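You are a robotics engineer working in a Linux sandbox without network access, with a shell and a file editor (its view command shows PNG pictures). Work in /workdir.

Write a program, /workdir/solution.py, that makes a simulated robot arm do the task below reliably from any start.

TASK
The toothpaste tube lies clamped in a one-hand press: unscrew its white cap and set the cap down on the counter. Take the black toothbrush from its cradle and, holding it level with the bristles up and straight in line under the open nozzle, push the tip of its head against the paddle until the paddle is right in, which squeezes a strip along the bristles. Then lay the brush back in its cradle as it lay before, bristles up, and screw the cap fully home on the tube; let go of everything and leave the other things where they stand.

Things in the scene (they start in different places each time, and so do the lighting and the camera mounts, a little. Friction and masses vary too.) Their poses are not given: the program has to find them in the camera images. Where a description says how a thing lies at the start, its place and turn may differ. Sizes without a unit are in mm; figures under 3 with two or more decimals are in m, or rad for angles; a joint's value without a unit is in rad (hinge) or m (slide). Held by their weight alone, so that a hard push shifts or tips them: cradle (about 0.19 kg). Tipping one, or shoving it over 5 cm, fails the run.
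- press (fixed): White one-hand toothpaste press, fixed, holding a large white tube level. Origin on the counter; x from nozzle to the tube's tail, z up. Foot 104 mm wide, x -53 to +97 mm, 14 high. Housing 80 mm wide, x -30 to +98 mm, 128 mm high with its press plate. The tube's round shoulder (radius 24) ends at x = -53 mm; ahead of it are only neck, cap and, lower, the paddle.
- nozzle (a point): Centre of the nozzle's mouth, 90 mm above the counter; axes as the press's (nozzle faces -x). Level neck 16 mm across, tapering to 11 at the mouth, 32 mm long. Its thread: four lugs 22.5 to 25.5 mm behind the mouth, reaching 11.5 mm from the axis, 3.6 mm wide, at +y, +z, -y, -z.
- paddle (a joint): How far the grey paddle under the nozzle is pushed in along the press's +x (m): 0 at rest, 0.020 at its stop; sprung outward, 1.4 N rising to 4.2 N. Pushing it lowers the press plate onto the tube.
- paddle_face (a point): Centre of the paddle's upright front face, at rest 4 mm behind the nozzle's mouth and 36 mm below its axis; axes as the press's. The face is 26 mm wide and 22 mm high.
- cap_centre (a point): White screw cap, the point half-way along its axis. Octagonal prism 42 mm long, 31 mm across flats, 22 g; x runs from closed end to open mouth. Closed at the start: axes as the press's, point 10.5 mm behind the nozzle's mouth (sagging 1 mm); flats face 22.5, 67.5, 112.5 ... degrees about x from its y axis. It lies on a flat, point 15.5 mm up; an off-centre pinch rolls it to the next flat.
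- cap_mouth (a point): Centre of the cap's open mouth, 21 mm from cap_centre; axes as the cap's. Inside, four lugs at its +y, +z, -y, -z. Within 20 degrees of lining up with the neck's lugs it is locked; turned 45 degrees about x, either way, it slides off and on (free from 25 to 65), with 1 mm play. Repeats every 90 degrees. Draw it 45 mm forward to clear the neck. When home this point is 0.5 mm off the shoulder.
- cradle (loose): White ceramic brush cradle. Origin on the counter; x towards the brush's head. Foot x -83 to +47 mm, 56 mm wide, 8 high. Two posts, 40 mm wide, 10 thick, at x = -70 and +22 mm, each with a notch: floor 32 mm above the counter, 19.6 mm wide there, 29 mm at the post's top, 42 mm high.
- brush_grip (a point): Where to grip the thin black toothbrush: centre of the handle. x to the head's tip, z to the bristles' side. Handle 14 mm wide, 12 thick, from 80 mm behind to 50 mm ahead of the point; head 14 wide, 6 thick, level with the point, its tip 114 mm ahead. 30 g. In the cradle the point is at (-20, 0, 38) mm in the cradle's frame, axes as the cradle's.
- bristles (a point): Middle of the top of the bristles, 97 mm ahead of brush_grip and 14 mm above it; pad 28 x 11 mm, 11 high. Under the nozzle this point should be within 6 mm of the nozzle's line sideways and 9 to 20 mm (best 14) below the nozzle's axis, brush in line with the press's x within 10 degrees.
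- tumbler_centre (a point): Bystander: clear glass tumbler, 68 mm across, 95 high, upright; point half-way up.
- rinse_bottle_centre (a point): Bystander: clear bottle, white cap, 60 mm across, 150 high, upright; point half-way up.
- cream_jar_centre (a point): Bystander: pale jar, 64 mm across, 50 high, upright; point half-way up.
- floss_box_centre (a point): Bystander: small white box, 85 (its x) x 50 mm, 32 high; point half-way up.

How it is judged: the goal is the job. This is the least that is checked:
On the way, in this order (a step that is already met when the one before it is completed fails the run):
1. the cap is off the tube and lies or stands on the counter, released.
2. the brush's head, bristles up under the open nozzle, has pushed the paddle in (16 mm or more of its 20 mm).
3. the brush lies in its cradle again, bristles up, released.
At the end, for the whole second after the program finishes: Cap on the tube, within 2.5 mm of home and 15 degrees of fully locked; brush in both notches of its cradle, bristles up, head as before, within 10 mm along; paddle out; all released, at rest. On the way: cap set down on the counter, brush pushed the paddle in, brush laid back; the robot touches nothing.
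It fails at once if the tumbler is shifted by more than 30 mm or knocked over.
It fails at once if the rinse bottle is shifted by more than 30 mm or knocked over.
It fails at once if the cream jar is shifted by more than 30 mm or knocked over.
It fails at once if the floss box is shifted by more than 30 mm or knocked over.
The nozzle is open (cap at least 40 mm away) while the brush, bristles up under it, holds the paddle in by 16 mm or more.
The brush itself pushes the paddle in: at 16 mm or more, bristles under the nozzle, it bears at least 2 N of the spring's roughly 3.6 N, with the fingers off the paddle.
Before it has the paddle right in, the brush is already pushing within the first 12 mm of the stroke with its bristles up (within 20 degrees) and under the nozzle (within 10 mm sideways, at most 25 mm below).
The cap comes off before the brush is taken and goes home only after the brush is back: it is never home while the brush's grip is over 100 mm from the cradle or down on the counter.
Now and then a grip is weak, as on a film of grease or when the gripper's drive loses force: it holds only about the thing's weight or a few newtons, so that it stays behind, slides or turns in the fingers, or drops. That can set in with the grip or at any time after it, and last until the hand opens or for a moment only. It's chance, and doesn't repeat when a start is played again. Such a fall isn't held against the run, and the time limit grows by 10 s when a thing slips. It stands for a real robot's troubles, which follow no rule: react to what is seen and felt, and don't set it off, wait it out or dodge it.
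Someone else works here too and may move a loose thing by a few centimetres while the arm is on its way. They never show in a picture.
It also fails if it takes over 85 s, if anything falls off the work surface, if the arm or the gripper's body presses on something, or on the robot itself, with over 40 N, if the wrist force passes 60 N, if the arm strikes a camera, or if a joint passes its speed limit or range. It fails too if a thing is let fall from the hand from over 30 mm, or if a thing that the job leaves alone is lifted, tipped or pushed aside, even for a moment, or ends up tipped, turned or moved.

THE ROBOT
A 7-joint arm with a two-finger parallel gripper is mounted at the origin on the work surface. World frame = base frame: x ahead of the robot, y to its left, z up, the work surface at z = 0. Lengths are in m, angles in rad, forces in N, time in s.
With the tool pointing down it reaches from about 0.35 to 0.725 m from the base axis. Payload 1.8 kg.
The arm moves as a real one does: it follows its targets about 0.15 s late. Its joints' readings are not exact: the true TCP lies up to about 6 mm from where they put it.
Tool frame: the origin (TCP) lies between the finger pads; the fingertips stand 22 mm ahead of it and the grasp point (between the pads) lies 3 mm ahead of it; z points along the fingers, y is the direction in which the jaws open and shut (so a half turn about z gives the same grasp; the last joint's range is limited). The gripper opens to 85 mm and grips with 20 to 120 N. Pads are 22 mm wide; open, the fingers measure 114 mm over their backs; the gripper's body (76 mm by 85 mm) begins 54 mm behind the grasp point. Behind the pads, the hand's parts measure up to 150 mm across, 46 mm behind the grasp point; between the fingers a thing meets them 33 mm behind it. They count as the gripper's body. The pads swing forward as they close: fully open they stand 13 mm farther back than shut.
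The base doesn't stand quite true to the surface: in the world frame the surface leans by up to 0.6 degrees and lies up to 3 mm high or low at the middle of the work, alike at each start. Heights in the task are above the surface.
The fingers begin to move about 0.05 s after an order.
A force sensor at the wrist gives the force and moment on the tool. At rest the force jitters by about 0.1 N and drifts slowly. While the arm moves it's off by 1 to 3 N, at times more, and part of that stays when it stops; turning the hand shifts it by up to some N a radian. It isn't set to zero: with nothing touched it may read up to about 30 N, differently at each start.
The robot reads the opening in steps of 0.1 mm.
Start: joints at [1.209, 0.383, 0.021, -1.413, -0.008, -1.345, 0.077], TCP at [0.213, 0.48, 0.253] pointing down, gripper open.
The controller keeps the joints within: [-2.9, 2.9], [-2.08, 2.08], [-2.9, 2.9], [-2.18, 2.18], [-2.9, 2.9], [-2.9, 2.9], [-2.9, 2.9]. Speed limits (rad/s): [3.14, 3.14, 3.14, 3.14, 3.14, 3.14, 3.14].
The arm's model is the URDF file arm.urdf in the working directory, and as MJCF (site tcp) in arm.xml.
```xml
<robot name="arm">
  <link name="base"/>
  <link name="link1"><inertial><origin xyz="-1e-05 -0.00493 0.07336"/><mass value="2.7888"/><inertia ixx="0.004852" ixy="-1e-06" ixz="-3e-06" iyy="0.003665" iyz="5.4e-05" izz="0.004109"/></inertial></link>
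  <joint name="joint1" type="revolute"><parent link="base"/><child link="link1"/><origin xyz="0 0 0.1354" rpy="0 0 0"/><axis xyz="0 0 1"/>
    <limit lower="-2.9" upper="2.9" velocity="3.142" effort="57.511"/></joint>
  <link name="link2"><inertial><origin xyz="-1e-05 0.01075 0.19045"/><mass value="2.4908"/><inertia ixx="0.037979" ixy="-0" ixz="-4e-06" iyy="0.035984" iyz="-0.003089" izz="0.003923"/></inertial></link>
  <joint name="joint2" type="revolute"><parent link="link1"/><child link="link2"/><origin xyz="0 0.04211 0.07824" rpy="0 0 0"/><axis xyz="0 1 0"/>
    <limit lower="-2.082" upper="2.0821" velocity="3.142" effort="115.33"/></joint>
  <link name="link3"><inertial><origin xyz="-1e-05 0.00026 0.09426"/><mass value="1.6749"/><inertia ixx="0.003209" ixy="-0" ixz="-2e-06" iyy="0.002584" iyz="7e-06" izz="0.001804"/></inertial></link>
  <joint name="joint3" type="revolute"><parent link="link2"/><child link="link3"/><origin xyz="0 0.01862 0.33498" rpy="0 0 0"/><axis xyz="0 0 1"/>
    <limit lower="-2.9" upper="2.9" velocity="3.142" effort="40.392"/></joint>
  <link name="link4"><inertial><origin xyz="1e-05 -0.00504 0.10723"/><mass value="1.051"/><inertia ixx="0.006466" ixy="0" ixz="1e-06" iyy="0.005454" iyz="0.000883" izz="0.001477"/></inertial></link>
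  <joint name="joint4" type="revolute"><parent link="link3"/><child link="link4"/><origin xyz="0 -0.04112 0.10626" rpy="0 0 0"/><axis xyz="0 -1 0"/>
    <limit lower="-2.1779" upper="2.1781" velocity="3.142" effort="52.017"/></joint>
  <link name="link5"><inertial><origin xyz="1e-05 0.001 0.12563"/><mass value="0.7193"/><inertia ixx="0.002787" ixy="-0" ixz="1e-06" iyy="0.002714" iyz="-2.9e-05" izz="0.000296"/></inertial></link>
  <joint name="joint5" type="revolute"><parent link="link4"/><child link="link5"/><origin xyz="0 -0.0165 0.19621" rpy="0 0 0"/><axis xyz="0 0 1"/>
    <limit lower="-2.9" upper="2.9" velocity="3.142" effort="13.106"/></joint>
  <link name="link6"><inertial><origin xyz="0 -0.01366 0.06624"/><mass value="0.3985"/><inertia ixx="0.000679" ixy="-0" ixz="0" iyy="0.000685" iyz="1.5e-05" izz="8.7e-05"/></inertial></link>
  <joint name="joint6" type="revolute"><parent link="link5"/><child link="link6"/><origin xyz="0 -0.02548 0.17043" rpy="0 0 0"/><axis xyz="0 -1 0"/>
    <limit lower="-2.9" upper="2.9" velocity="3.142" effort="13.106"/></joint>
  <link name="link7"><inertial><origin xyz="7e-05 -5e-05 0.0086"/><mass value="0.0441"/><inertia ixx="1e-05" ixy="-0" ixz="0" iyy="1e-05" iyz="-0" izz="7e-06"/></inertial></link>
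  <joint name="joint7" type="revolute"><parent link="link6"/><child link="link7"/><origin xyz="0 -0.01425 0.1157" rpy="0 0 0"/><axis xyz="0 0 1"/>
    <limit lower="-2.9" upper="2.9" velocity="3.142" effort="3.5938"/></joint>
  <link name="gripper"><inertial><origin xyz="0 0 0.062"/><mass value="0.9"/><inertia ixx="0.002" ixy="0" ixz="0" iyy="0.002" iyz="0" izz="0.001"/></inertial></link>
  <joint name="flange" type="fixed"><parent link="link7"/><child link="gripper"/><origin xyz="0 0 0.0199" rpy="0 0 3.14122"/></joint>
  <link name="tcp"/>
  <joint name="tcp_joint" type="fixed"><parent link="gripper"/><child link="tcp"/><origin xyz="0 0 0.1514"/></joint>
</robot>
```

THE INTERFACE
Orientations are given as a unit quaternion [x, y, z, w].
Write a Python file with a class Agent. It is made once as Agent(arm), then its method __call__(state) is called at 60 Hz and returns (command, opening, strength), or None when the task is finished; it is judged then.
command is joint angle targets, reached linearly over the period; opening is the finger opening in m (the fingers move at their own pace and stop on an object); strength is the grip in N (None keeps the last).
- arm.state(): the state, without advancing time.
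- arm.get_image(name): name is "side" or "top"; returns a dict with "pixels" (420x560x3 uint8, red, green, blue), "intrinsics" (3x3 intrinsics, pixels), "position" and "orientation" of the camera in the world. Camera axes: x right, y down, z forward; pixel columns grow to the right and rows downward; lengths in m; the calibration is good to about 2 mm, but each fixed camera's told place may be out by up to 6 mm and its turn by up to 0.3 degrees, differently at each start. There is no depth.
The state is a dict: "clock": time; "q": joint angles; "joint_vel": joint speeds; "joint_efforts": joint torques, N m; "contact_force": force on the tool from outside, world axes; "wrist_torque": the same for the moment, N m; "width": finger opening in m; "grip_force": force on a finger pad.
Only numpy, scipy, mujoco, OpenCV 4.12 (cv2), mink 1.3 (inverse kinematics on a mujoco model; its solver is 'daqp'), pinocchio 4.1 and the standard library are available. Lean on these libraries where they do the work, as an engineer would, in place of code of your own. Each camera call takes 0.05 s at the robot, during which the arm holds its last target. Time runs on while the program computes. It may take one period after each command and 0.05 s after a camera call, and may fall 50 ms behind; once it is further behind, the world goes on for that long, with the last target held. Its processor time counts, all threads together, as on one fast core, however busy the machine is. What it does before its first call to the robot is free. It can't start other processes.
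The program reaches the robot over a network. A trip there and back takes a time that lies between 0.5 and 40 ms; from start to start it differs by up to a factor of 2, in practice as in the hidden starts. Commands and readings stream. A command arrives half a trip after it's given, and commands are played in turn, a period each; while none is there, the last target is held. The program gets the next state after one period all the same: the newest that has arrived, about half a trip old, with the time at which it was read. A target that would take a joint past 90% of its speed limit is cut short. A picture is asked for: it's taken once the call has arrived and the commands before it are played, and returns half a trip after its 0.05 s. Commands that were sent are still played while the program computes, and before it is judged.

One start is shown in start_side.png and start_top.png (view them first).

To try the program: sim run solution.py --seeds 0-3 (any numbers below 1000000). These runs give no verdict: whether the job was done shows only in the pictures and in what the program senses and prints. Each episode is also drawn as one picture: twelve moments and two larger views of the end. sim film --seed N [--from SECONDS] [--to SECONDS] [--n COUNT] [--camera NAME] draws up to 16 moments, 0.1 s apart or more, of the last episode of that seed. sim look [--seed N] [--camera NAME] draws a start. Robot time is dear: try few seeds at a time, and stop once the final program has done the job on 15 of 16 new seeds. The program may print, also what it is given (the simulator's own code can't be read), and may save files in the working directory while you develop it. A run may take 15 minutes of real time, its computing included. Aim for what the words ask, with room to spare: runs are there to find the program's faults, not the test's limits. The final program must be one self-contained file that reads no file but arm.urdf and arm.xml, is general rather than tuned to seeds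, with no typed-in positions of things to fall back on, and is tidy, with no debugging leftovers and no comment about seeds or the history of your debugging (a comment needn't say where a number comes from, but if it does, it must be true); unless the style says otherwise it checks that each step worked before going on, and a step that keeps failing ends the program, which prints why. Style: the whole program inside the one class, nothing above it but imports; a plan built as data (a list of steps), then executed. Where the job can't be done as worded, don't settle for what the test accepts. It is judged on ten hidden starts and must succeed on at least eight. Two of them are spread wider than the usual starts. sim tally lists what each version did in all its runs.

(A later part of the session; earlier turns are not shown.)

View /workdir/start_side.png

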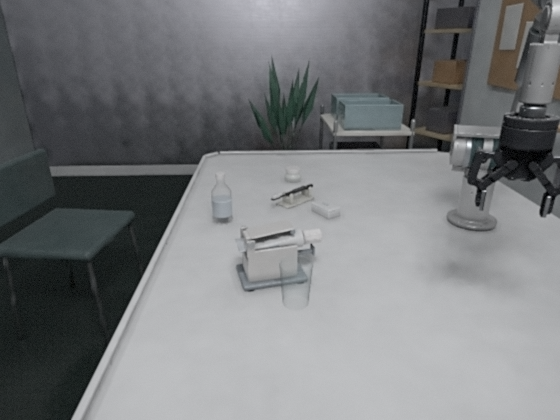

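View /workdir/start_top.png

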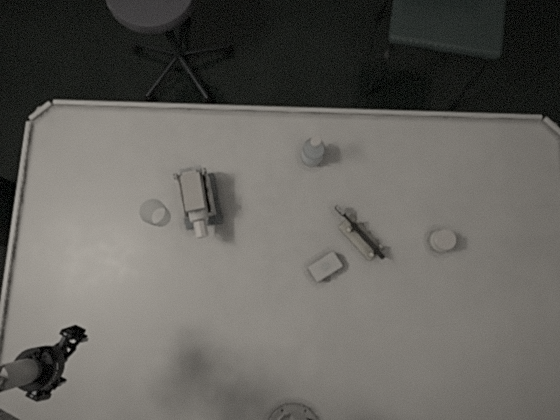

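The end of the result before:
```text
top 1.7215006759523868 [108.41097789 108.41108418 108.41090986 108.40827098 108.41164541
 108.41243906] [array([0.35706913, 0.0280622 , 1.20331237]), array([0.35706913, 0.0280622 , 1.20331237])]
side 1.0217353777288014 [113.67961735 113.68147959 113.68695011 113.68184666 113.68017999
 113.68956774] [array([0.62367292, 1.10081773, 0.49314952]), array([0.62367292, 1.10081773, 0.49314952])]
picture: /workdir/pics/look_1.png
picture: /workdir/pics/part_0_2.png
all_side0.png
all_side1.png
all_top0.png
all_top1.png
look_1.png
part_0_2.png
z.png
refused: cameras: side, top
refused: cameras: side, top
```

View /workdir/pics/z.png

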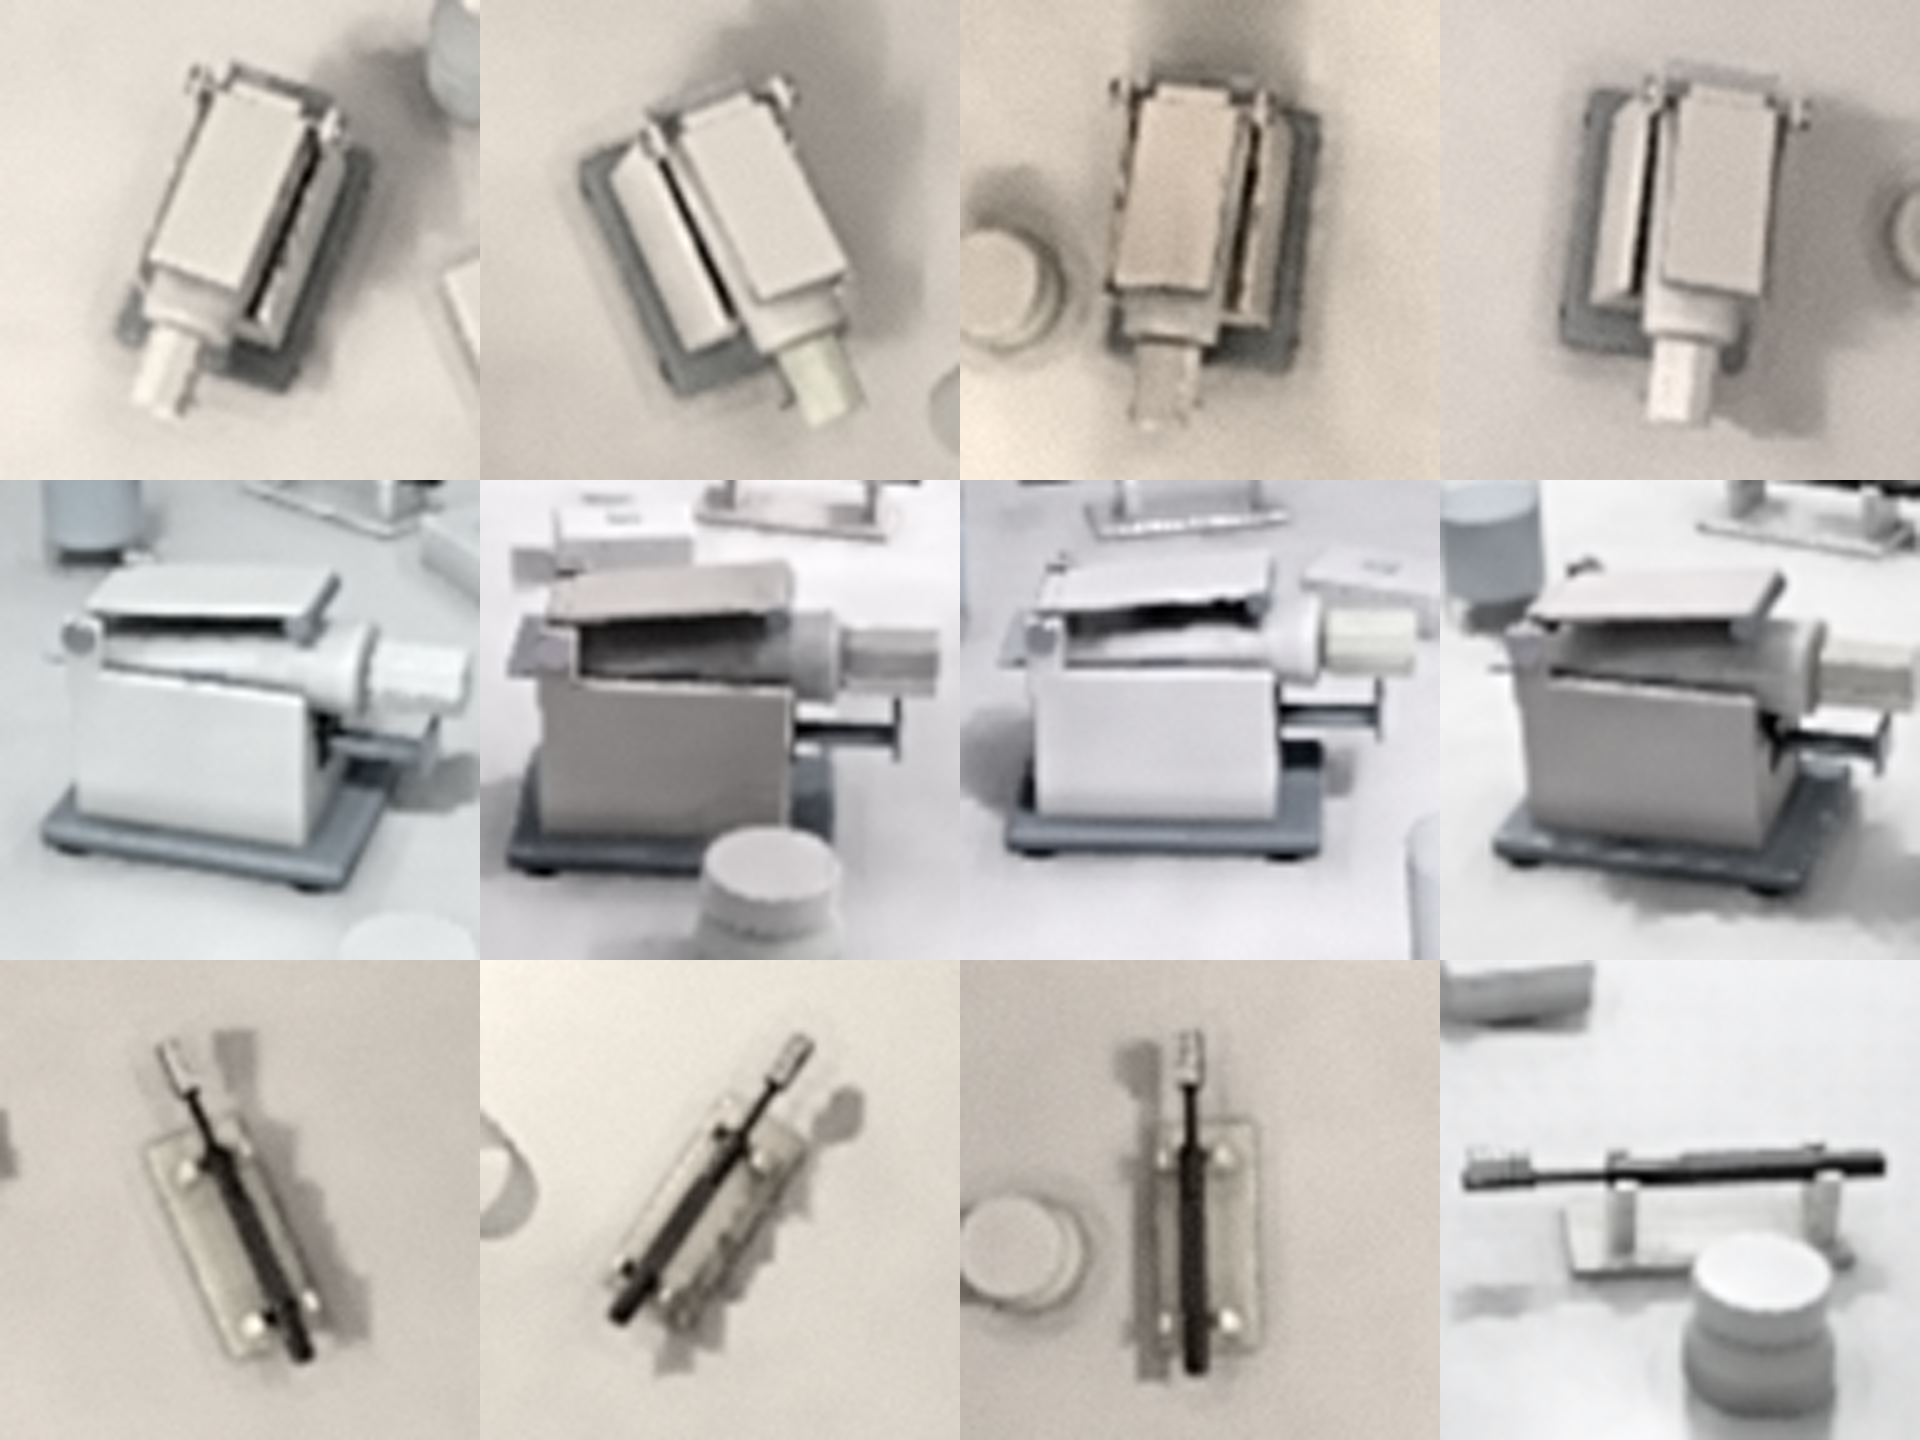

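```bash
cd /workdir; cat > exp1.py <<'E'
import numpy as np, pickle, mujoco, mink
from scipy.spatial.transform import Rotation as Ro, Slerp
class Agent:
    def __init__(s, arm):
        s.arm=arm; s.m=mujoco.MjModel.from_xml_path('arm.xml'); s.c=mink.Configuration(s.m); s.d=mujoco.MjData(s.m)
        s.t=mink.FrameTask('tcp','site',1.,.3); s.po=mink.PostureTask(s.m,cost=[0,0,.02,0,0,0,0]); s.po.set_target(np.zeros(7))
        s.g=s.run(); s.log=[]; s.w=0.; s.tag=''
    def fk(s,q):
        s.d.qpos[:]=q; mujoco.mj_kinematics(s.m,s.d); return s.d.site_xpos[0].copy(), Ro.from_matrix(s.d.site_xmat[0].reshape(3,3))
    def __call__(s, st):
        s.st=st
        try: next(s.g)
        except StopIteration:
            pickle.dump(s.log,open('data/e1_%d.pkl'%abs(s.log[0][0]['contact_force'][0]*100),'wb')); return None
        s.t.set_target(mink.SE3.from_rotation_and_translation(mink.SO3.from_matrix(s.R.as_matrix()),s.p))
        for i in range(2): s.c.integrate_inplace(mink.solve_ik(s.c,[s.t,s.po],1.,'daqp',damping=1e-5),1.)
        s.log.append((st,s.p.copy(),s.fk(st['q'])[0],s.c.q.copy(),s.tag))
        return s.c.q.copy(),s.w,40
    def move(s,p,R,T):
        p0=s.p.copy(); sl=Slerp([0,1],Ro.concatenate([s.R,R])); n=int(T*60)
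        for i in range(1,n+1):
            u=i/n; u=min(1,u**3*(10-15*u+6*u*u)); s.p=p0+(np.array(p)-p0)*u; s.R=sl(u); yield
    def wait(s,T):
        for i in range(int(T*60)): yield
    def run(s):
        s.c.update(s.st['q']); s.p,s.R=s.fk(s.st['q']); print(s.p,s.R.as_matrix(),s.st['q'])
        D=Ro.from_euler('x',np.pi)
        if s.R.as_matrix()[0,0]<0: D=Ro.from_euler('y',np.pi)
        for (x,y,v) in [(.37,.25,.01),(.37,0,.02),(.37,-.25,.03)]:
            s.tag='move'
            if y>0: yield from s.move([x,y,.2],D,1.2)
            yield from s.move([x,y,.04],D,1.2); s.tag='wait'; yield from s.wait(.6)
            f0=s.st['contact_force'].copy(); s.tag='down'
            print('err',(s.fk(s.st['q'])[0]-s.p)*1e3)
            while s.st['contact_force'][2]-f0[2]<6 and s.p[2]>0.005:
                s.p=s.p-[0,0,v/60]; yield
            print(s.p,s.fk(s.st['q'])[0],s.st['width']); s.tag='hold'
            if v>.015: s.p[2]=s.fk(s.st['q'])[0][2]
            yield from s.wait(.6)
            s.tag='up';yield from s.move([x,y,.05],D,.4)
E
sim run exp1.py --seeds 0-1; python - <<'E'
import pickle,glob,numpy as np
np.set_printoptions(precision=2,suppress=True,linewidth=200)
print(np.array([pickle.load(open(f'data/s{s}.pkl','rb'))['state']['q'] for s in range(24)]).std(0)*1e3)
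L=pickle.load(open(glob.glob('data/e1*')[0],'rb'))
f0=L[0][0]['contact_force']
for st,p,pm,q,tag in L[::5]: print('%.2f'%st['clock'],tag,p*1e3,(pm-p)*1e3,st['contact_force']-f0,st['wrist_torque'],'%.4f %.1f'%(st['width'],st['grip_force']))
E
```

```text
seed 0: ran (14.31 s)
  peaks (forces smoothed over 0.04 s; joint_speed as a share of its limit): {'wrist_N': 20.14, 'joint_speed': 0.3}
  printed:
    [0.20787493 0.48302017 0.2496216 ] [[ 0.40050987  0.91618734 -0.0138782 ]
     [ 0.91628288 -0.40052896  0.00149675]
     [-0.00418732 -0.01331582 -0.99990257]] [ 1.20886852  0.38898991  0.02576304 -1.41371075  0.00392169 -1.34220134
      0.07350969]
    err [0.05174968 0.06278816 0.07268231]
    [0.37  0.25  0.023] [0.37006231 0.25001761 0.02520932] 0.0
    err [0.1073811  0.92440107 0.32918135]
    [0.37       0.         0.02066667] [ 3.70036666e-01 -3.83947189e-05  2.38428787e-02] 0.0
    err [1.12399066 1.6344735  0.00394749]
    [ 0.37  -0.25   0.018] [ 0.37036849 -0.25027773  0.02273714] 0.0
seed 1: ran (14.32 s)
  peaks (forces smoothed over 0.04 s; joint_speed as a share of its limit): {'wrist_N': 23.8, 'joint_speed': 0.3}
  printed:
    [0.20787744 0.48302489 0.24960878] [[ 0.40048658  0.91619763 -0.01387085]
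     [ 0.91629311 -0.40050551  0.00150643]
     [-0.00417516 -0.01331307 -0.99990266]] [ 1.20888447  0.38900453  0.02574079 -1.41372663  0.0039262  -1.34215914
      0.07347815]
    err [0.04460823 0.07454256 0.08340421]
    [0.37       0.25       0.02316667] [0.3700565  0.25000414 0.02519899] 0.0
    err [0.10856434 0.80623173 0.34035075]
    [0.37       0.         0.02066667] [ 3.70000321e-01 -5.62427830e-05  2.37932569e-02] 0.0
    err [1.0766272  1.59694114 0.01434308]
    [ 0.37  -0.25   0.017] [ 0.37046315 -0.25035214  0.02270205] 0.0
seed 0 drawn, picture: /workdir/pics/film_28_0.png
seed 1 drawn, picture: /workdir/pics/film_28_1.png
2 run
[0.01 0.01 0.01 0.02 0.01 0.02 0.01]
0.00 move [207.88 483.01 249.62] [-0.    0.01  0.  ] [0. 0. 0.] [ 0.25 -0.33 -0.12] 0.0854 0.0
0.08 move [208.7  481.83 249.37] [-0.95  1.31  0.36] [ 0.   -0.29  0.29] [ 0.26 -0.33 -0.12] 0.0831 0.0
0.17 move [212.41 476.5  248.23] [-5.24  6.75  0.86] [0.19 0.54 0.24] [ 0.26 -0.34 -0.12] 0.0721 0.0
0.25 move [220.26 465.21 245.83] [-13.15  17.96   3.42] [0.14 0.26 0.91] [ 0.25 -0.34 -0.12] 0.0602 0.0
0.33 move [232.56 447.55 242.07] [-24.69  31.76   4.35] [-2.37  1.4   0.18] [ 0.28 -0.2  -0.13] 0.0478 0.0
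0.42 move [248.84 424.14 237.08] [-30.35  42.66   7.  ] [-1.63  0.6   0.26] [ 0.28 -0.33 -0.13] 0.0349 0.0
0.50 move [268.1  396.46 231.19] [-37.39  53.02   9.2 ] [-0.51  1.02  0.96] [ 0.27 -0.28 -0.11] 0.0215 0.0
0.58 move [288.94 366.51 224.81] [-41.46  60.18  10.93] [-3.37  0.62 -1.38] [ 0.25 -0.28 -0.11] 0.0084 0.0
0.67 move [309.78 336.56 218.43] [-41.99  62.89  11.87] [0.72 1.06 1.2 ] [ 0.2  -0.29 -0.11] 0.0001 0.0
0.75 move [329.04 308.88 212.54] [-39.99  61.27  11.77] [-2.49 -2.82  1.36] [ 0.17 -0.29 -0.11] 0.0000 0.0
0.83 move [345.32 285.47 207.55] [-35.13  55.19  10.71] [-1.03 -2.49  0.01] [ 0.15 -0.27 -0.09] 0.0000 0.0
0.92 move [357.61 267.81 203.79] [-27.16  44.4    8.78] [ 1.22 -2.67 -2.94] [ 0.13 -0.26 -0.08] 0.0000 0.0
1.00 move [365.46 256.52 201.39] [-17.04  29.16   6.58] [ 2.92 -1.56 -1.58] [ 0.11 -0.25 -0.07] 0.0000 0.0
1.08 move [369.18 251.19 200.25] [-9.09 14.2   4.26] [ 2.37 -1.94  0.69] [ 0.01 -0.26 -0.06] 0.0000 0.0
1.17 move [370.   250.01 200.  ] [-3.77  5.68  2.22] [ 2.94 -2.93 -0.86] [ 0.08 -0.22 -0.06] 0.0000 0.0
1.25 move [370.   250.   199.75] [ 0.33 -0.22  1.37] [ 2.35 -2.76 -0.11] [ 0.08 -0.24 -0.05] 0.0000 0.0
1.33 move [370.   250.   197.43] [ 1.05 -1.55  2.88] [ 1.93 -2.6  -0.05] [ 0.08 -0.22 -0.05] 0.0000 0.0
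1.42 move [370.  250.  191.4] [-0.52  1.56  7.82] [ 2.22 -2.63 -0.81] [ 0.07 -0.23 -0.05] 0.0000 0.0
1.50 move [370.   250.   181.01] [-2.54  6.38 16.1 ] [ 1.85 -0.24  1.1 ] [ 0.19 -0.15 -0.04] 0.0000 0.0
1.58 move [370.   250.   166.42] [-0.1   3.32 24.8 ] [ 2.81 -2.11  1.26] [ 0.06 -0.27 -0.06] 0.0000 0.0
1.67 move [370.   250.   148.44] [ 0.26  1.78 31.68] [ 3.07 -3.    0.36] [ 0.11 -0.2  -0.05] 0.0000 0.0
1.75 move [370.   250.   128.32] [ 0.31  1.38 37.35] [ 2.22 -1.23  0.06] [ 0.11 -0.2  -0.06] 0.0000 0.0
1.83 move [370.   250.   107.56] [-0.    1.93 40.4 ] [ 2.5  -2.01  0.45] [ 0.1  -0.21 -0.05] 0.0000 0.0
1.92 move [370.   250.    87.75] [-0.62  2.87 40.51] [ 3.62 -2.31  0.63] [ 0.11 -0.22 -0.05] 0.0000 0.0
2.00 move [370.   250.    70.36] [-1.27  3.8  37.63] [ 2.01 -1.69 -0.02] [ 0.17 -0.17 -0.05] 0.0000 0.0
2.08 move [370.   250.    56.56] [-0.74  2.93 32.28] [ 2.02 -2.24 -0.35] [ 0.12 -0.22 -0.05] 0.0000 0.0
2.17 move [370.   250.    47.05] [-0.84  2.67 24.9 ] [ 1.74 -2.17 -1.1 ] [ 0.11 -0.23 -0.05] 0.0000 0.0
2.25 move [370.   250.    41.85] [-1.08  2.67 16.69] [ 2.75 -2.23  0.39] [ 0.12 -0.21 -0.05] 0.0000 0.0
2.33 move [370.   250.    40.11] [-1.12  2.56  9.11] [ 2.62 -1.09 -0.43] [ 0.11 -0.22 -0.06] 0.0000 0.0
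2.42 wait [370. 250.  40.] [-1.03  2.28  3.8 ] [ 2.37 -2.01 -0.61] [ 0.12 -0.21 -0.05] 0.0000 0.0
2.50 wait [370. 250.  40.] [-0.69  1.75  1.53] [ 2.1  -2.28 -0.55] [ 0.11 -0.21 -0.04] 0.0000 0.0
2.58 wait [370. 250.  40.] [-0.33  1.2   0.76] [ 2.35 -2.22 -0.07] [ 0.11 -0.22 -0.05] 0.0000 0.0
2.67 wait [370. 250.  40.] [-0.11  0.75  0.46] [ 2.42 -2.16 -0.21] [ 0.12 -0.22 -0.06] 0.0000 0.0
2.75 wait [370. 250.  40.] [-0.01  0.46  0.31] [ 2.4  -1.99 -0.39] [ 0.11 -0.21 -0.05] 0.0000 0.0
2.83 wait [370. 250.  40.] [0.04 0.26 0.2 ] [ 2.41 -2.08 -0.13] [ 0.11 -0.22 -0.05] 0.0000 0.0
2.92 wait [370. 250.  40.] [0.05 0.14 0.12] [ 2.5  -2.15 -0.22] [ 0.12 -0.21 -0.05] 0.0000 0.0
3.00 down [370.   250.    39.83] [0.05 0.06 0.24] [ 2.34 -2.39 -0.13] [ 0.12 -0.22 -0.05] 0.0000 0.0
3.08 down [370. 250.  39.] [0.05 0.01 1.03] [ 2.57 -2.   -0.08] [ 0.13 -0.22 -0.06] 0.0000 0.0
3.17 down [370.   250.    38.17] [0.08 0.03 1.47] [ 2.27 -2.24 -0.4 ] [ 0.12 -0.22 -0.05] 0.0000 0.0
3.25 down [370.   250.    37.33] [0.03 0.01 1.59] [ 2.47 -2.35  0.1 ] [ 0.12 -0.22 -0.06] 0.0000 0.0
3.33 down [370.  250.   36.5] [ 0.02 -0.02  1.61] [ 2.44 -2.35 -0.23] [ 0.12 -0.21 -0.05] 0.0000 0.0
3.42 down [370.   250.    35.67] [ 0.   -0.02  1.6 ] [ 1.87 -2.27  0.14] [ 0.12 -0.2  -0.05] 0.0000 0.0
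3.50 down [370.   250.    34.83] [ 0.01 -0.01  1.61] [ 2.27 -1.91 -0.2 ] [ 0.13 -0.2  -0.05] 0.0000 0.0
3.58 down [370. 250.  34.] [ 0.01 -0.02  1.61] [ 2.08 -2.12 -0.05] [ 0.13 -0.2  -0.04] 0.0000 0.0
3.67 down [370.   250.    33.17] [ 0.01 -0.02  1.62] [ 2.06 -2.21 -0.29] [ 0.12 -0.2  -0.06] 0.0000 0.0
3.75 down [370.   250.    32.33] [ 0.01 -0.02  1.61] [ 2.19 -2.07 -0.36] [ 0.12 -0.2  -0.05] 0.0000 0.0
3.83 down [370.  250.   31.5] [ 0.01 -0.01  1.63] [ 2.44 -2.33  0.04] [ 0.12 -0.21 -0.06] 0.0000 0.0
3.92 down [370.   250.    30.67] [ 0.01 -0.    1.63] [ 2.34 -2.14 -0.41] [ 0.13 -0.21 -0.05] 0.0000 0.0
4.00 down [370.   250.    29.83] [-0.    0.01  1.62] [ 1.79 -1.88 -0.09] [ 0.12 -0.21 -0.05] 0.0000 0.0
4.08 down [370. 250.  29.] [0.01 0.   1.61] [ 2.25 -2.32  0.04] [ 0.13 -0.2  -0.05] 0.0000 0.0
4.17 down [370.   250.    28.17] [ 0.02 -0.    1.62] [ 2.19 -2.42 -0.01] [ 0.13 -0.2  -0.05] 0.0000 0.0
4.25 down [370.   250.    27.33] [ 0.03 -0.01  1.63] [ 2.44 -2.32  0.2 ] [ 0.13 -0.22 -0.06] 0.0000 0.0
4.33 down [370.  250.   26.5] [ 0.02 -0.03  1.63] [ 2.17 -2.09 -0.18] [ 0.12 -0.21 -0.05] 0.0000 0.0
4.42 down [370.   250.    25.67] [0.01 0.   1.62] [ 1.92 -1.98 -0.25] [ 0.11 -0.21 -0.04] 0.0000 0.0
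4.50 down [370.   250.    24.83] [ 0.   -0.    1.62] [ 2.4  -2.15 -0.25] [ 0.12 -0.21 -0.05] 0.0000 0.0
4.58 down [370. 250.  24.] [ 0.01 -0.    1.63] [ 2.44 -2.24 -0.16] [ 0.12 -0.21 -0.05] 0.0000 0.0
4.67 down [370.   250.    23.17] [0.05 0.02 2.05] [ 2.26 -2.18  3.19] [ 0.17 -0.07 -0.05] 0.0000 1.6
4.75 hold [370. 250.  23.] [0.06 0.01 2.16] [ 0.52 -2.33 11.27] [ 0.17  0.09 -0.06] 0.0000 5.7
4.83 hold [370. 250.  23.] [0.07 0.02 2.15] [-0.48 -2.46 13.83] [ 0.09  0.3  -0.05] 0.0000 7.0
4.92 hold [370. 250.  23.] [0.08 0.01 2.15] [-0.7  -2.52 14.25] [ 0.06  0.38 -0.05] 0.0000 7.1
5.00 hold [370. 250.  23.] [ 0.07 -0.01  2.13] [-0.91 -2.62 14.4 ] [ 0.04  0.39 -0.04] 0.0000 7.2
5.08 hold [370. 250.  23.] [0.07 0.02 2.15] [-0.91 -2.67 14.41] [ 0.05  0.4  -0.04] 0.0000 7.2
5.17 hold [370. 250.  23.] [0.07 0.   2.15] [-1.   -2.83 14.39] [ 0.04  0.4  -0.04] 0.0000 7.2
5.25 hold [370. 250.  23.] [0.07 0.01 2.14] [-1.   -2.82 14.4 ] [ 0.04  0.4  -0.04] 0.0000 7.2
5.33 up [370.   250.    23.43] [0.06 0.01 1.71] [-0.94 -2.72 14.46] [ 0.04  0.4  -0.05] 0.0000 7.2
5.42 up [370.   250.    28.67] [ 0.06  0.01 -3.52] [-0.92 -2.63 14.35] [ 0.04  0.4  -0.05] 0.0000 7.2
5.50 up [370.  250.   38.6] [  0.06   0.01 -13.39] [ 1.46 -1.63  6.26] [ 0.28 -0.09 -0.04] 0.0000 3.1
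5.58 up [370.   250.    47.21] [ -1.27  -1.63 -19.47] [ 1.82 -2.47 -0.13] [ 0.1  -0.22 -0.05] 0.0000 0.0
5.67 up [370.   250.    49.98] [ -3.39  -3.34 -14.32] [ 2.69 -2.52  0.47] [ 0.09 -0.18 -0.06] 0.0000 0.0
5.75 move [370.   249.61  49.98] [-1.25 -1.23 -6.37] [ 2.61 -2.89  1.08] [ 0.13 -0.23 -0.06] 0.0000 0.0
5.83 move [370.   245.99  49.84] [-0.18  3.85 -2.46] [ 2.6  -1.93 -0.2 ] [ 0.17 -0.22 -0.05] 0.0000 0.0
5.92 move [370.   236.56  49.46] [-0.25 12.5  -0.66] [ 2.27 -2.13 -0.04] [ 0.13 -0.18 -0.05] 0.0000 0.0
6.00 move [370.   220.32  48.81] [ 1.63 25.36  1.45] [ 3.95 -0.29  0.89] [ 0.19 -0.27 -0.05] 0.0000 0.0
6.08 move [370.   197.53  47.9 ] [ 1.13 37.82  1.97] [ 2.21  0.03 -0.43] [ 0.19 -0.2  -0.05] 0.0000 0.0
6.17 move [370.   169.44  46.78] [ 1.28 48.82  2.42] [ 1.43 -2.1   0.92] [ 0.18 -0.22 -0.05] 0.0000 0.0
6.25 move [370.   137.99  45.52] [ 1.6  57.53  2.86] [ 0.73 -2.18  0.46] [ 0.18 -0.21 -0.05] 0.0000 0.0
6.33 move [370.   105.56  44.22] [ 2.12 62.07  3.16] [ 0.35 -2.96  1.84] [ 0.16 -0.22 -0.05] 0.0000 0.0
6.42 move [370.    74.61  42.98] [ 2.49 62.08  3.25] [-0.06 -1.27 -1.37] [ 0.14 -0.2  -0.05] 0.0000 0.0
6.50 move [370.    47.43  41.9 ] [ 2.68 57.47  3.13] [-0.3  -3.01 -1.16] [ 0.1  -0.2  -0.06] 0.0000 0.0
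6.58 move [370.    25.88  41.04] [ 2.68 48.37  2.79] [ 0.56 -3.83 -0.68] [ 0.12 -0.2  -0.05] 0.0000 0.0
6.67 move [370.    11.02  40.44] [ 2.73 34.    2.44] [ 4.92 -4.28 -0.39] [ 0.   -0.22 -0.05] 0.0000 0.0
6.75 move [370.     2.88  40.12] [ 1.22 20.17  2.02] [ 2.4  -3.87  0.05] [ 0.05 -0.21 -0.05] 0.0000 0.0
6.83 move [370.     0.17  40.01] [0.01 8.68 1.41] [ 2.98 -3.83  0.38] [ 0.06 -0.21 -0.05] 0.0000 0.0
6.92 wait [370.   0.  40.] [0.1  1.85 1.  ] [ 1.4  -2.84  0.68] [ 0.06 -0.2  -0.06] 0.0000 0.0
7.00 wait [370.   0.  40.] [ 0.26 -0.77  0.76] [ 2.17 -2.56  0.09] [ 0.08 -0.2  -0.04] 0.0000 0.0
7.08 wait [370.   0.  40.] [ 0.14 -0.93  0.57] [ 2.26 -1.69 -0.2 ] [ 0.15 -0.21 -0.05] 0.0000 0.0
7.17 wait [370.   0.  40.] [ 0.1  -0.68  0.49] [ 2.31 -1.63  0.31] [ 0.14 -0.21 -0.04] 0.0000 0.0
7.25 wait [370.   0.  40.] [ 0.06 -0.36  0.44] [ 2.27 -1.9  -0.45] [ 0.13 -0.22 -0.05] 0.0000 0.0
7.33 wait [370.   0.  40.] [0.08 0.08 0.38] [ 2.45 -2.25 -0.29] [ 0.12 -0.21 -0.05] 0.0000 0.0
7.42 wait [370.   0.  40.] [0.09 0.5  0.35] [ 2.11 -2.11 -0.13] [ 0.12 -0.21 -0.06] 0.0000 0.0
7.50 down [370.     0.    39.67] [0.11 0.92 0.66] [ 2.43 -2.22 -0.11] [ 0.12 -0.22 -0.06] 0.0000 0.0
7.58 down [370.   0.  38.] [0.15 1.37 2.3 ] [ 2.84 -1.83 -0.31] [ 0.14 -0.22 -0.05] 0.0000 0.0
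7.67 down [370.     0.    36.33] [0.47 0.9  3.79] [ 2.24 -2.13 -0.21] [ 0.11 -0.22 -0.05] 0.0000 0.0
7.75 down [370.     0.    34.67] [0.5  0.72 4.15] [ 2.02 -1.86  0.06] [ 0.13 -0.21 -0.06] 0.0000 0.0
7.83 down [370.   0.  33.] [0.37 0.4  4.01] [ 2.5  -1.81  0.06] [ 0.13 -0.21 -0.05] 0.0000 0.0
7.92 down [370.     0.    31.33] [0.25 0.19 3.79] [ 2.34 -1.23  0.52] [ 0.12 -0.22 -0.05] 0.0000 0.0
8.00 down [370.     0.    29.67] [0.15 0.06 3.58] [ 1.93 -2.35  0.06] [ 0.13 -0.22 -0.04] 0.0000 0.0
8.08 down [370.   0.  28.] [ 0.09 -0.02  3.45] [ 2.49 -1.77  0.19] [ 0.13 -0.22 -0.06] 0.0000 0.0
8.17 down [370.     0.    26.33] [ 0.04 -0.03  3.35] [ 1.88 -2.13  0.19] [ 0.13 -0.21 -0.05] 0.0000 0.0
8.25 down [370.     0.    24.67] [ 0.04 -0.05  3.31] [ 2.35 -2.6   0.15] [ 0.12 -0.2  -0.05] 0.0000 0.0
8.33 down [370.   0.  23.] [ 0.02 -0.05  3.28] [ 2.29 -3.02  0.56] [ 0.12 -0.21 -0.05] 0.0000 0.0
8.42 down [370.     0.    21.33] [ 0.01 -0.04  3.26] [ 1.96 -2.27  0.35] [ 0.12 -0.2  -0.05] 0.0000 0.0
8.50 hold [370.     0.    23.84] [ 0.05 -0.06 -0.11] [ 0.01 -0.87 18.35] [ 0.38  0.25 -0.05] 0.0000 10.0
8.58 hold [370.     0.    23.84] [ 0.03 -0.04 -0.11] [-1.12 -0.69 20.51] [ 0.42  0.44 -0.04] 0.0000 10.5
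8.67 hold [370.     0.    23.84] [ 0.04 -0.05 -0.1 ] [-1.04 -1.1  18.63] [ 0.39  0.46 -0.05] 0.0000 9.3
8.75 hold [370.     0.    23.84] [ 0.03 -0.04 -0.1 ] [-0.29 -0.97 17.35] [ 0.37  0.33 -0.05] 0.0000 8.6
8.83 hold [370.     0.    23.84] [ 0.05 -0.04 -0.09] [-0.16 -0.97 17.15] [ 0.39  0.29 -0.05] 0.0000 8.6
8.92 hold [370.     0.    23.84] [ 0.04 -0.08 -0.09] [-0.11 -0.95 17.15] [ 0.38  0.27 -0.05] 0.0000 8.5
9.00 hold [370.     0.    23.84] [ 0.03 -0.05 -0.1 ] [-0.08 -0.95 17.12] [ 0.39  0.27 -0.05] 0.0000 8.5
9.08 up [370.     0.    23.98] [ 0.05 -0.05 -0.22] [-0.15 -0.93 17.12] [ 0.39  0.26 -0.05] 0.0000 8.5
9.17 up [370.     0.    27.82] [ 0.05 -0.04 -4.07] [ 0.01 -0.97 17.  ] [ 0.38  0.26 -0.05] 0.0000 8.5
9.25 up [370.     0.    36.92] [  0.04  -0.02 -13.03] [ 2.46 -2.24  0.79] [ 0.12 -0.22 -0.04] 0.0000 0.4
9.33 up [370.     0.    46.02] [ -2.03  -0.46 -18.72] [ 2.94 -2.69 -1.36] [ 0.1  -0.22 -0.06] 0.0000 0.0
9.42 up [370.     0.    49.87] [ -3.98  -0.7  -14.53] [ 1.74 -2.35  0.52] [ 0.12 -0.18 -0.05] 0.0000 0.0
9.50 move [370.    -0.17  49.99] [-1.6  -0.18 -6.54] [ 1.89 -2.1   0.62] [ 0.12 -0.23 -0.06] 0.0000 0.0
9.58 move [370.    -2.88  49.88] [-0.04  2.95 -2.34] [ 2.61 -2.15  0.19] [ 0.11 -0.21 -0.05] 0.0000 0.0
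9.67 move [370.   -11.02  49.56] [ 0.06 10.75 -0.66] [ 2.23 -2.03  0.38] [ 0.16 -0.2  -0.05] 0.0000 0.0
9.75 move [370.   -25.88  48.96] [-0.01 21.96  0.26] [ 2.31 -1.96 -0.06] [ 0.15 -0.21 -0.05] 0.0000 0.0
9.83 move [370.   -47.43  48.1 ] [ 0.19 34.67  1.28] [ 2.37 -0.66  0.22] [ 0.19 -0.21 -0.05] 0.0000 0.0
9.92 move [370.   -74.61  47.02] [ 0.71 46.64  2.79] [ 1.9  -0.18 -1.12] [ 0.18 -0.2  -0.05] 0.0000 0.0
10.00 move [ 370.   -105.56   45.78] [ 1.3  56.15  3.65] [ 2.15  0.72 -1.01] [ 0.17 -0.2  -0.04] 0.0000 0.0
10.08 move [ 370.   -137.99   44.48] [ 1.72 61.77  4.05] [ 2.87 -0.67 -0.01] [ 0.17 -0.2  -0.05] 0.0000 0.0
10.17 move [ 370.   -169.44   43.22] [ 1.96 62.98  4.17] [ 1.27  0.53 -0.76] [ 0.14 -0.21 -0.05] 0.0000 0.0
10.25 move [ 370.   -197.53   42.1 ] [ 2.07 59.38  4.09] [-0.38 -1.29 -0.1 ] [ 0.11 -0.2  -0.05] 0.0000 0.0
10.33 move [ 370.   -220.32   41.19] [ 1.89 51.35  3.79] [ 3.46 -3.04 -1.32] [ 0.11 -0.21 -0.05] 0.0000 0.0
10.42 move [ 370.   -236.56   40.54] [ 0.81 38.2   3.37] [ 2.6  -1.64  0.72] [ 0.1  -0.23 -0.05] 0.0000 0.0
10.50 move [ 370.   -245.99   40.16] [-0.6  24.21  2.98] [ 2.27 -4.05  1.36] [ 0.05 -0.17 -0.06] 0.0000 0.0
10.58 move [ 370.   -249.61   40.02] [ 0.13 13.55  2.28] [ 2.69 -2.45  0.77] [ 0.12 -0.24 -0.04] 0.0000 0.0
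10.67 wait [ 370. -250.   40.] [-0.8   3.41  1.88] [ 2.96 -4.33  1.22] [ 0.03 -0.2  -0.05] 0.0000 0.0
10.75 wait [ 370. -250.   40.] [-0.35  0.9   1.15] [ 2.31 -2.46  0.45] [ 0.14 -0.21 -0.05] 0.0000 0.0
10.83 wait [ 370. -250.   40.] [-0.35 -0.31  0.8 ] [ 1.99 -2.62 -0.02] [ 0.11 -0.2  -0.05] 0.0000 0.0
10.92 wait [ 370. -250.   40.] [0.04 0.18 0.46] [ 2.45 -2.24 -0.03] [ 0.12 -0.2  -0.05] 0.0000 0.0
11.00 wait [ 370. -250.   40.] [0.37 0.55 0.27] [ 2.4  -2.12 -0.31] [ 0.13 -0.2  -0.05] 0.0000 0.0
11.08 wait [ 370. -250.   40.] [0.62 0.9  0.15] [ 2.24 -2.32 -0.43] [ 0.13 -0.2  -0.06] 0.0000 0.0
11.17 wait [ 370. -250.   40.] [0.86 1.24 0.07] [ 1.78 -2.03 -0.3 ] [ 0.11 -0.21 -0.05] 0.0000 0.0
11.25 wait [ 370. -250.   40.] [1.08 1.58 0.01] [ 2.12 -2.13 -0.17] [ 0.12 -0.21 -0.05] 0.0000 0.0
11.33 down [ 370.  -250.    37.5] [1.19 1.78 2.46] [ 1.95 -2.   -0.3 ] [ 0.14 -0.21 -0.05] 0.0000 0.0
11.42 down [ 370. -250.   35.] [0.6  1.24 4.28] [ 1.99 -2.86 -0.71] [ 0.11 -0.2  -0.05] 0.0000 0.0
11.50 down [ 370.  -250.    32.5] [0.55 1.02 5.12] [ 2.15 -2.23 -1.15] [ 0.12 -0.2  -0.05] 0.0000 0.0
11.58 down [ 370. -250.   30.] [1.23 0.2  5.65] [ 2.   -1.86 -0.21] [ 0.12 -0.2  -0.06] 0.0000 0.0
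11.67 down [ 370.  -250.    27.5] [ 2.1  -0.6   5.79] [ 2.34 -2.75  0.51] [ 0.12 -0.22 -0.06] 0.0000 0.0
11.75 down [ 370. -250.   25.] [ 1.73 -0.46  5.51] [ 2.58 -3.02  0.21] [ 0.12 -0.21 -0.05] 0.0000 0.0
11.83 down [ 370.  -250.    22.5] [ 0.98 -0.41  5.28] [ 1.97 -2.55 -0.11] [ 0.11 -0.2  -0.06] 0.0000 0.0
11.92 down [ 370. -250.   20.] [ 0.59 -0.35  5.14] [ 3.18 -2.34  0.44] [ 0.12 -0.22 -0.06] 0.0000 0.0
12.00 hold [ 370.   -250.     22.74] [ 0.37 -0.28  0.  ] [ 2.57 -0.9  16.85] [ 0.34 -0.47 -0.04] 0.0000 11.2
12.08 hold [ 370.   -250.     22.74] [ 0.45 -0.49 -0.09] [ 1.77  0.67 21.58] [ 0.49 -0.28 -0.05] 0.0000 12.0
12.17 hold [ 370.   -250.     22.74] [ 0.44 -0.5  -0.05] [ 2.04 -0.4  14.33] [ 0.52 -0.11 -0.05] 0.0000 7.1
12.25 hold [ 370.   -250.     22.74] [ 0.46 -0.49 -0.04] [ 2.94 -0.69 13.2 ] [ 0.41 -0.27 -0.05] 0.0000 6.5
12.33 hold [ 370.   -250.     22.74] [ 0.45 -0.49 -0.04] [ 3.25 -0.82 13.69] [ 0.38 -0.35 -0.05] 0.0000 6.9
12.42 hold [ 370.   -250.     22.74] [ 0.45 -0.49 -0.04] [ 3.04 -0.86 13.37] [ 0.37 -0.35 -0.05] 0.0000 6.8
12.50 hold [ 370.   -250.     22.74] [ 0.44 -0.48 -0.04] [ 3.25 -0.95 13.47] [ 0.37 -0.36 -0.04] 0.0000 6.8
12.58 hold [ 370.   -250.     22.74] [ 0.45 -0.48 -0.05] [ 3.24 -0.91 13.37] [ 0.37 -0.36 -0.05] 0.0000 6.7
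12.67 up [ 370.  -250.    24.5] [ 0.45 -0.48 -1.8 ] [ 3.1  -0.99 13.4 ] [ 0.38 -0.36 -0.05] 0.0000 6.7
12.75 up [ 370.   -250.     32.19] [ 0.44 -0.49 -9.45] [ 2.76 -1.41  9.18] [ 0.3  -0.31 -0.05] 0.0000 4.5
12.83 up [ 370.  -250.    42.5] [ -0.98   0.39 -18.7 ] [ 1.39 -2.1  -0.58] [ 0.12 -0.2  -0.05] 0.0000 0.0
12.92 up [ 370.   -250.     49.03] [ -4.16   2.05 -18.54] [ 0.7  -2.04 -0.57] [ 0.16 -0.09 -0.05] 0.0000 0.0
```

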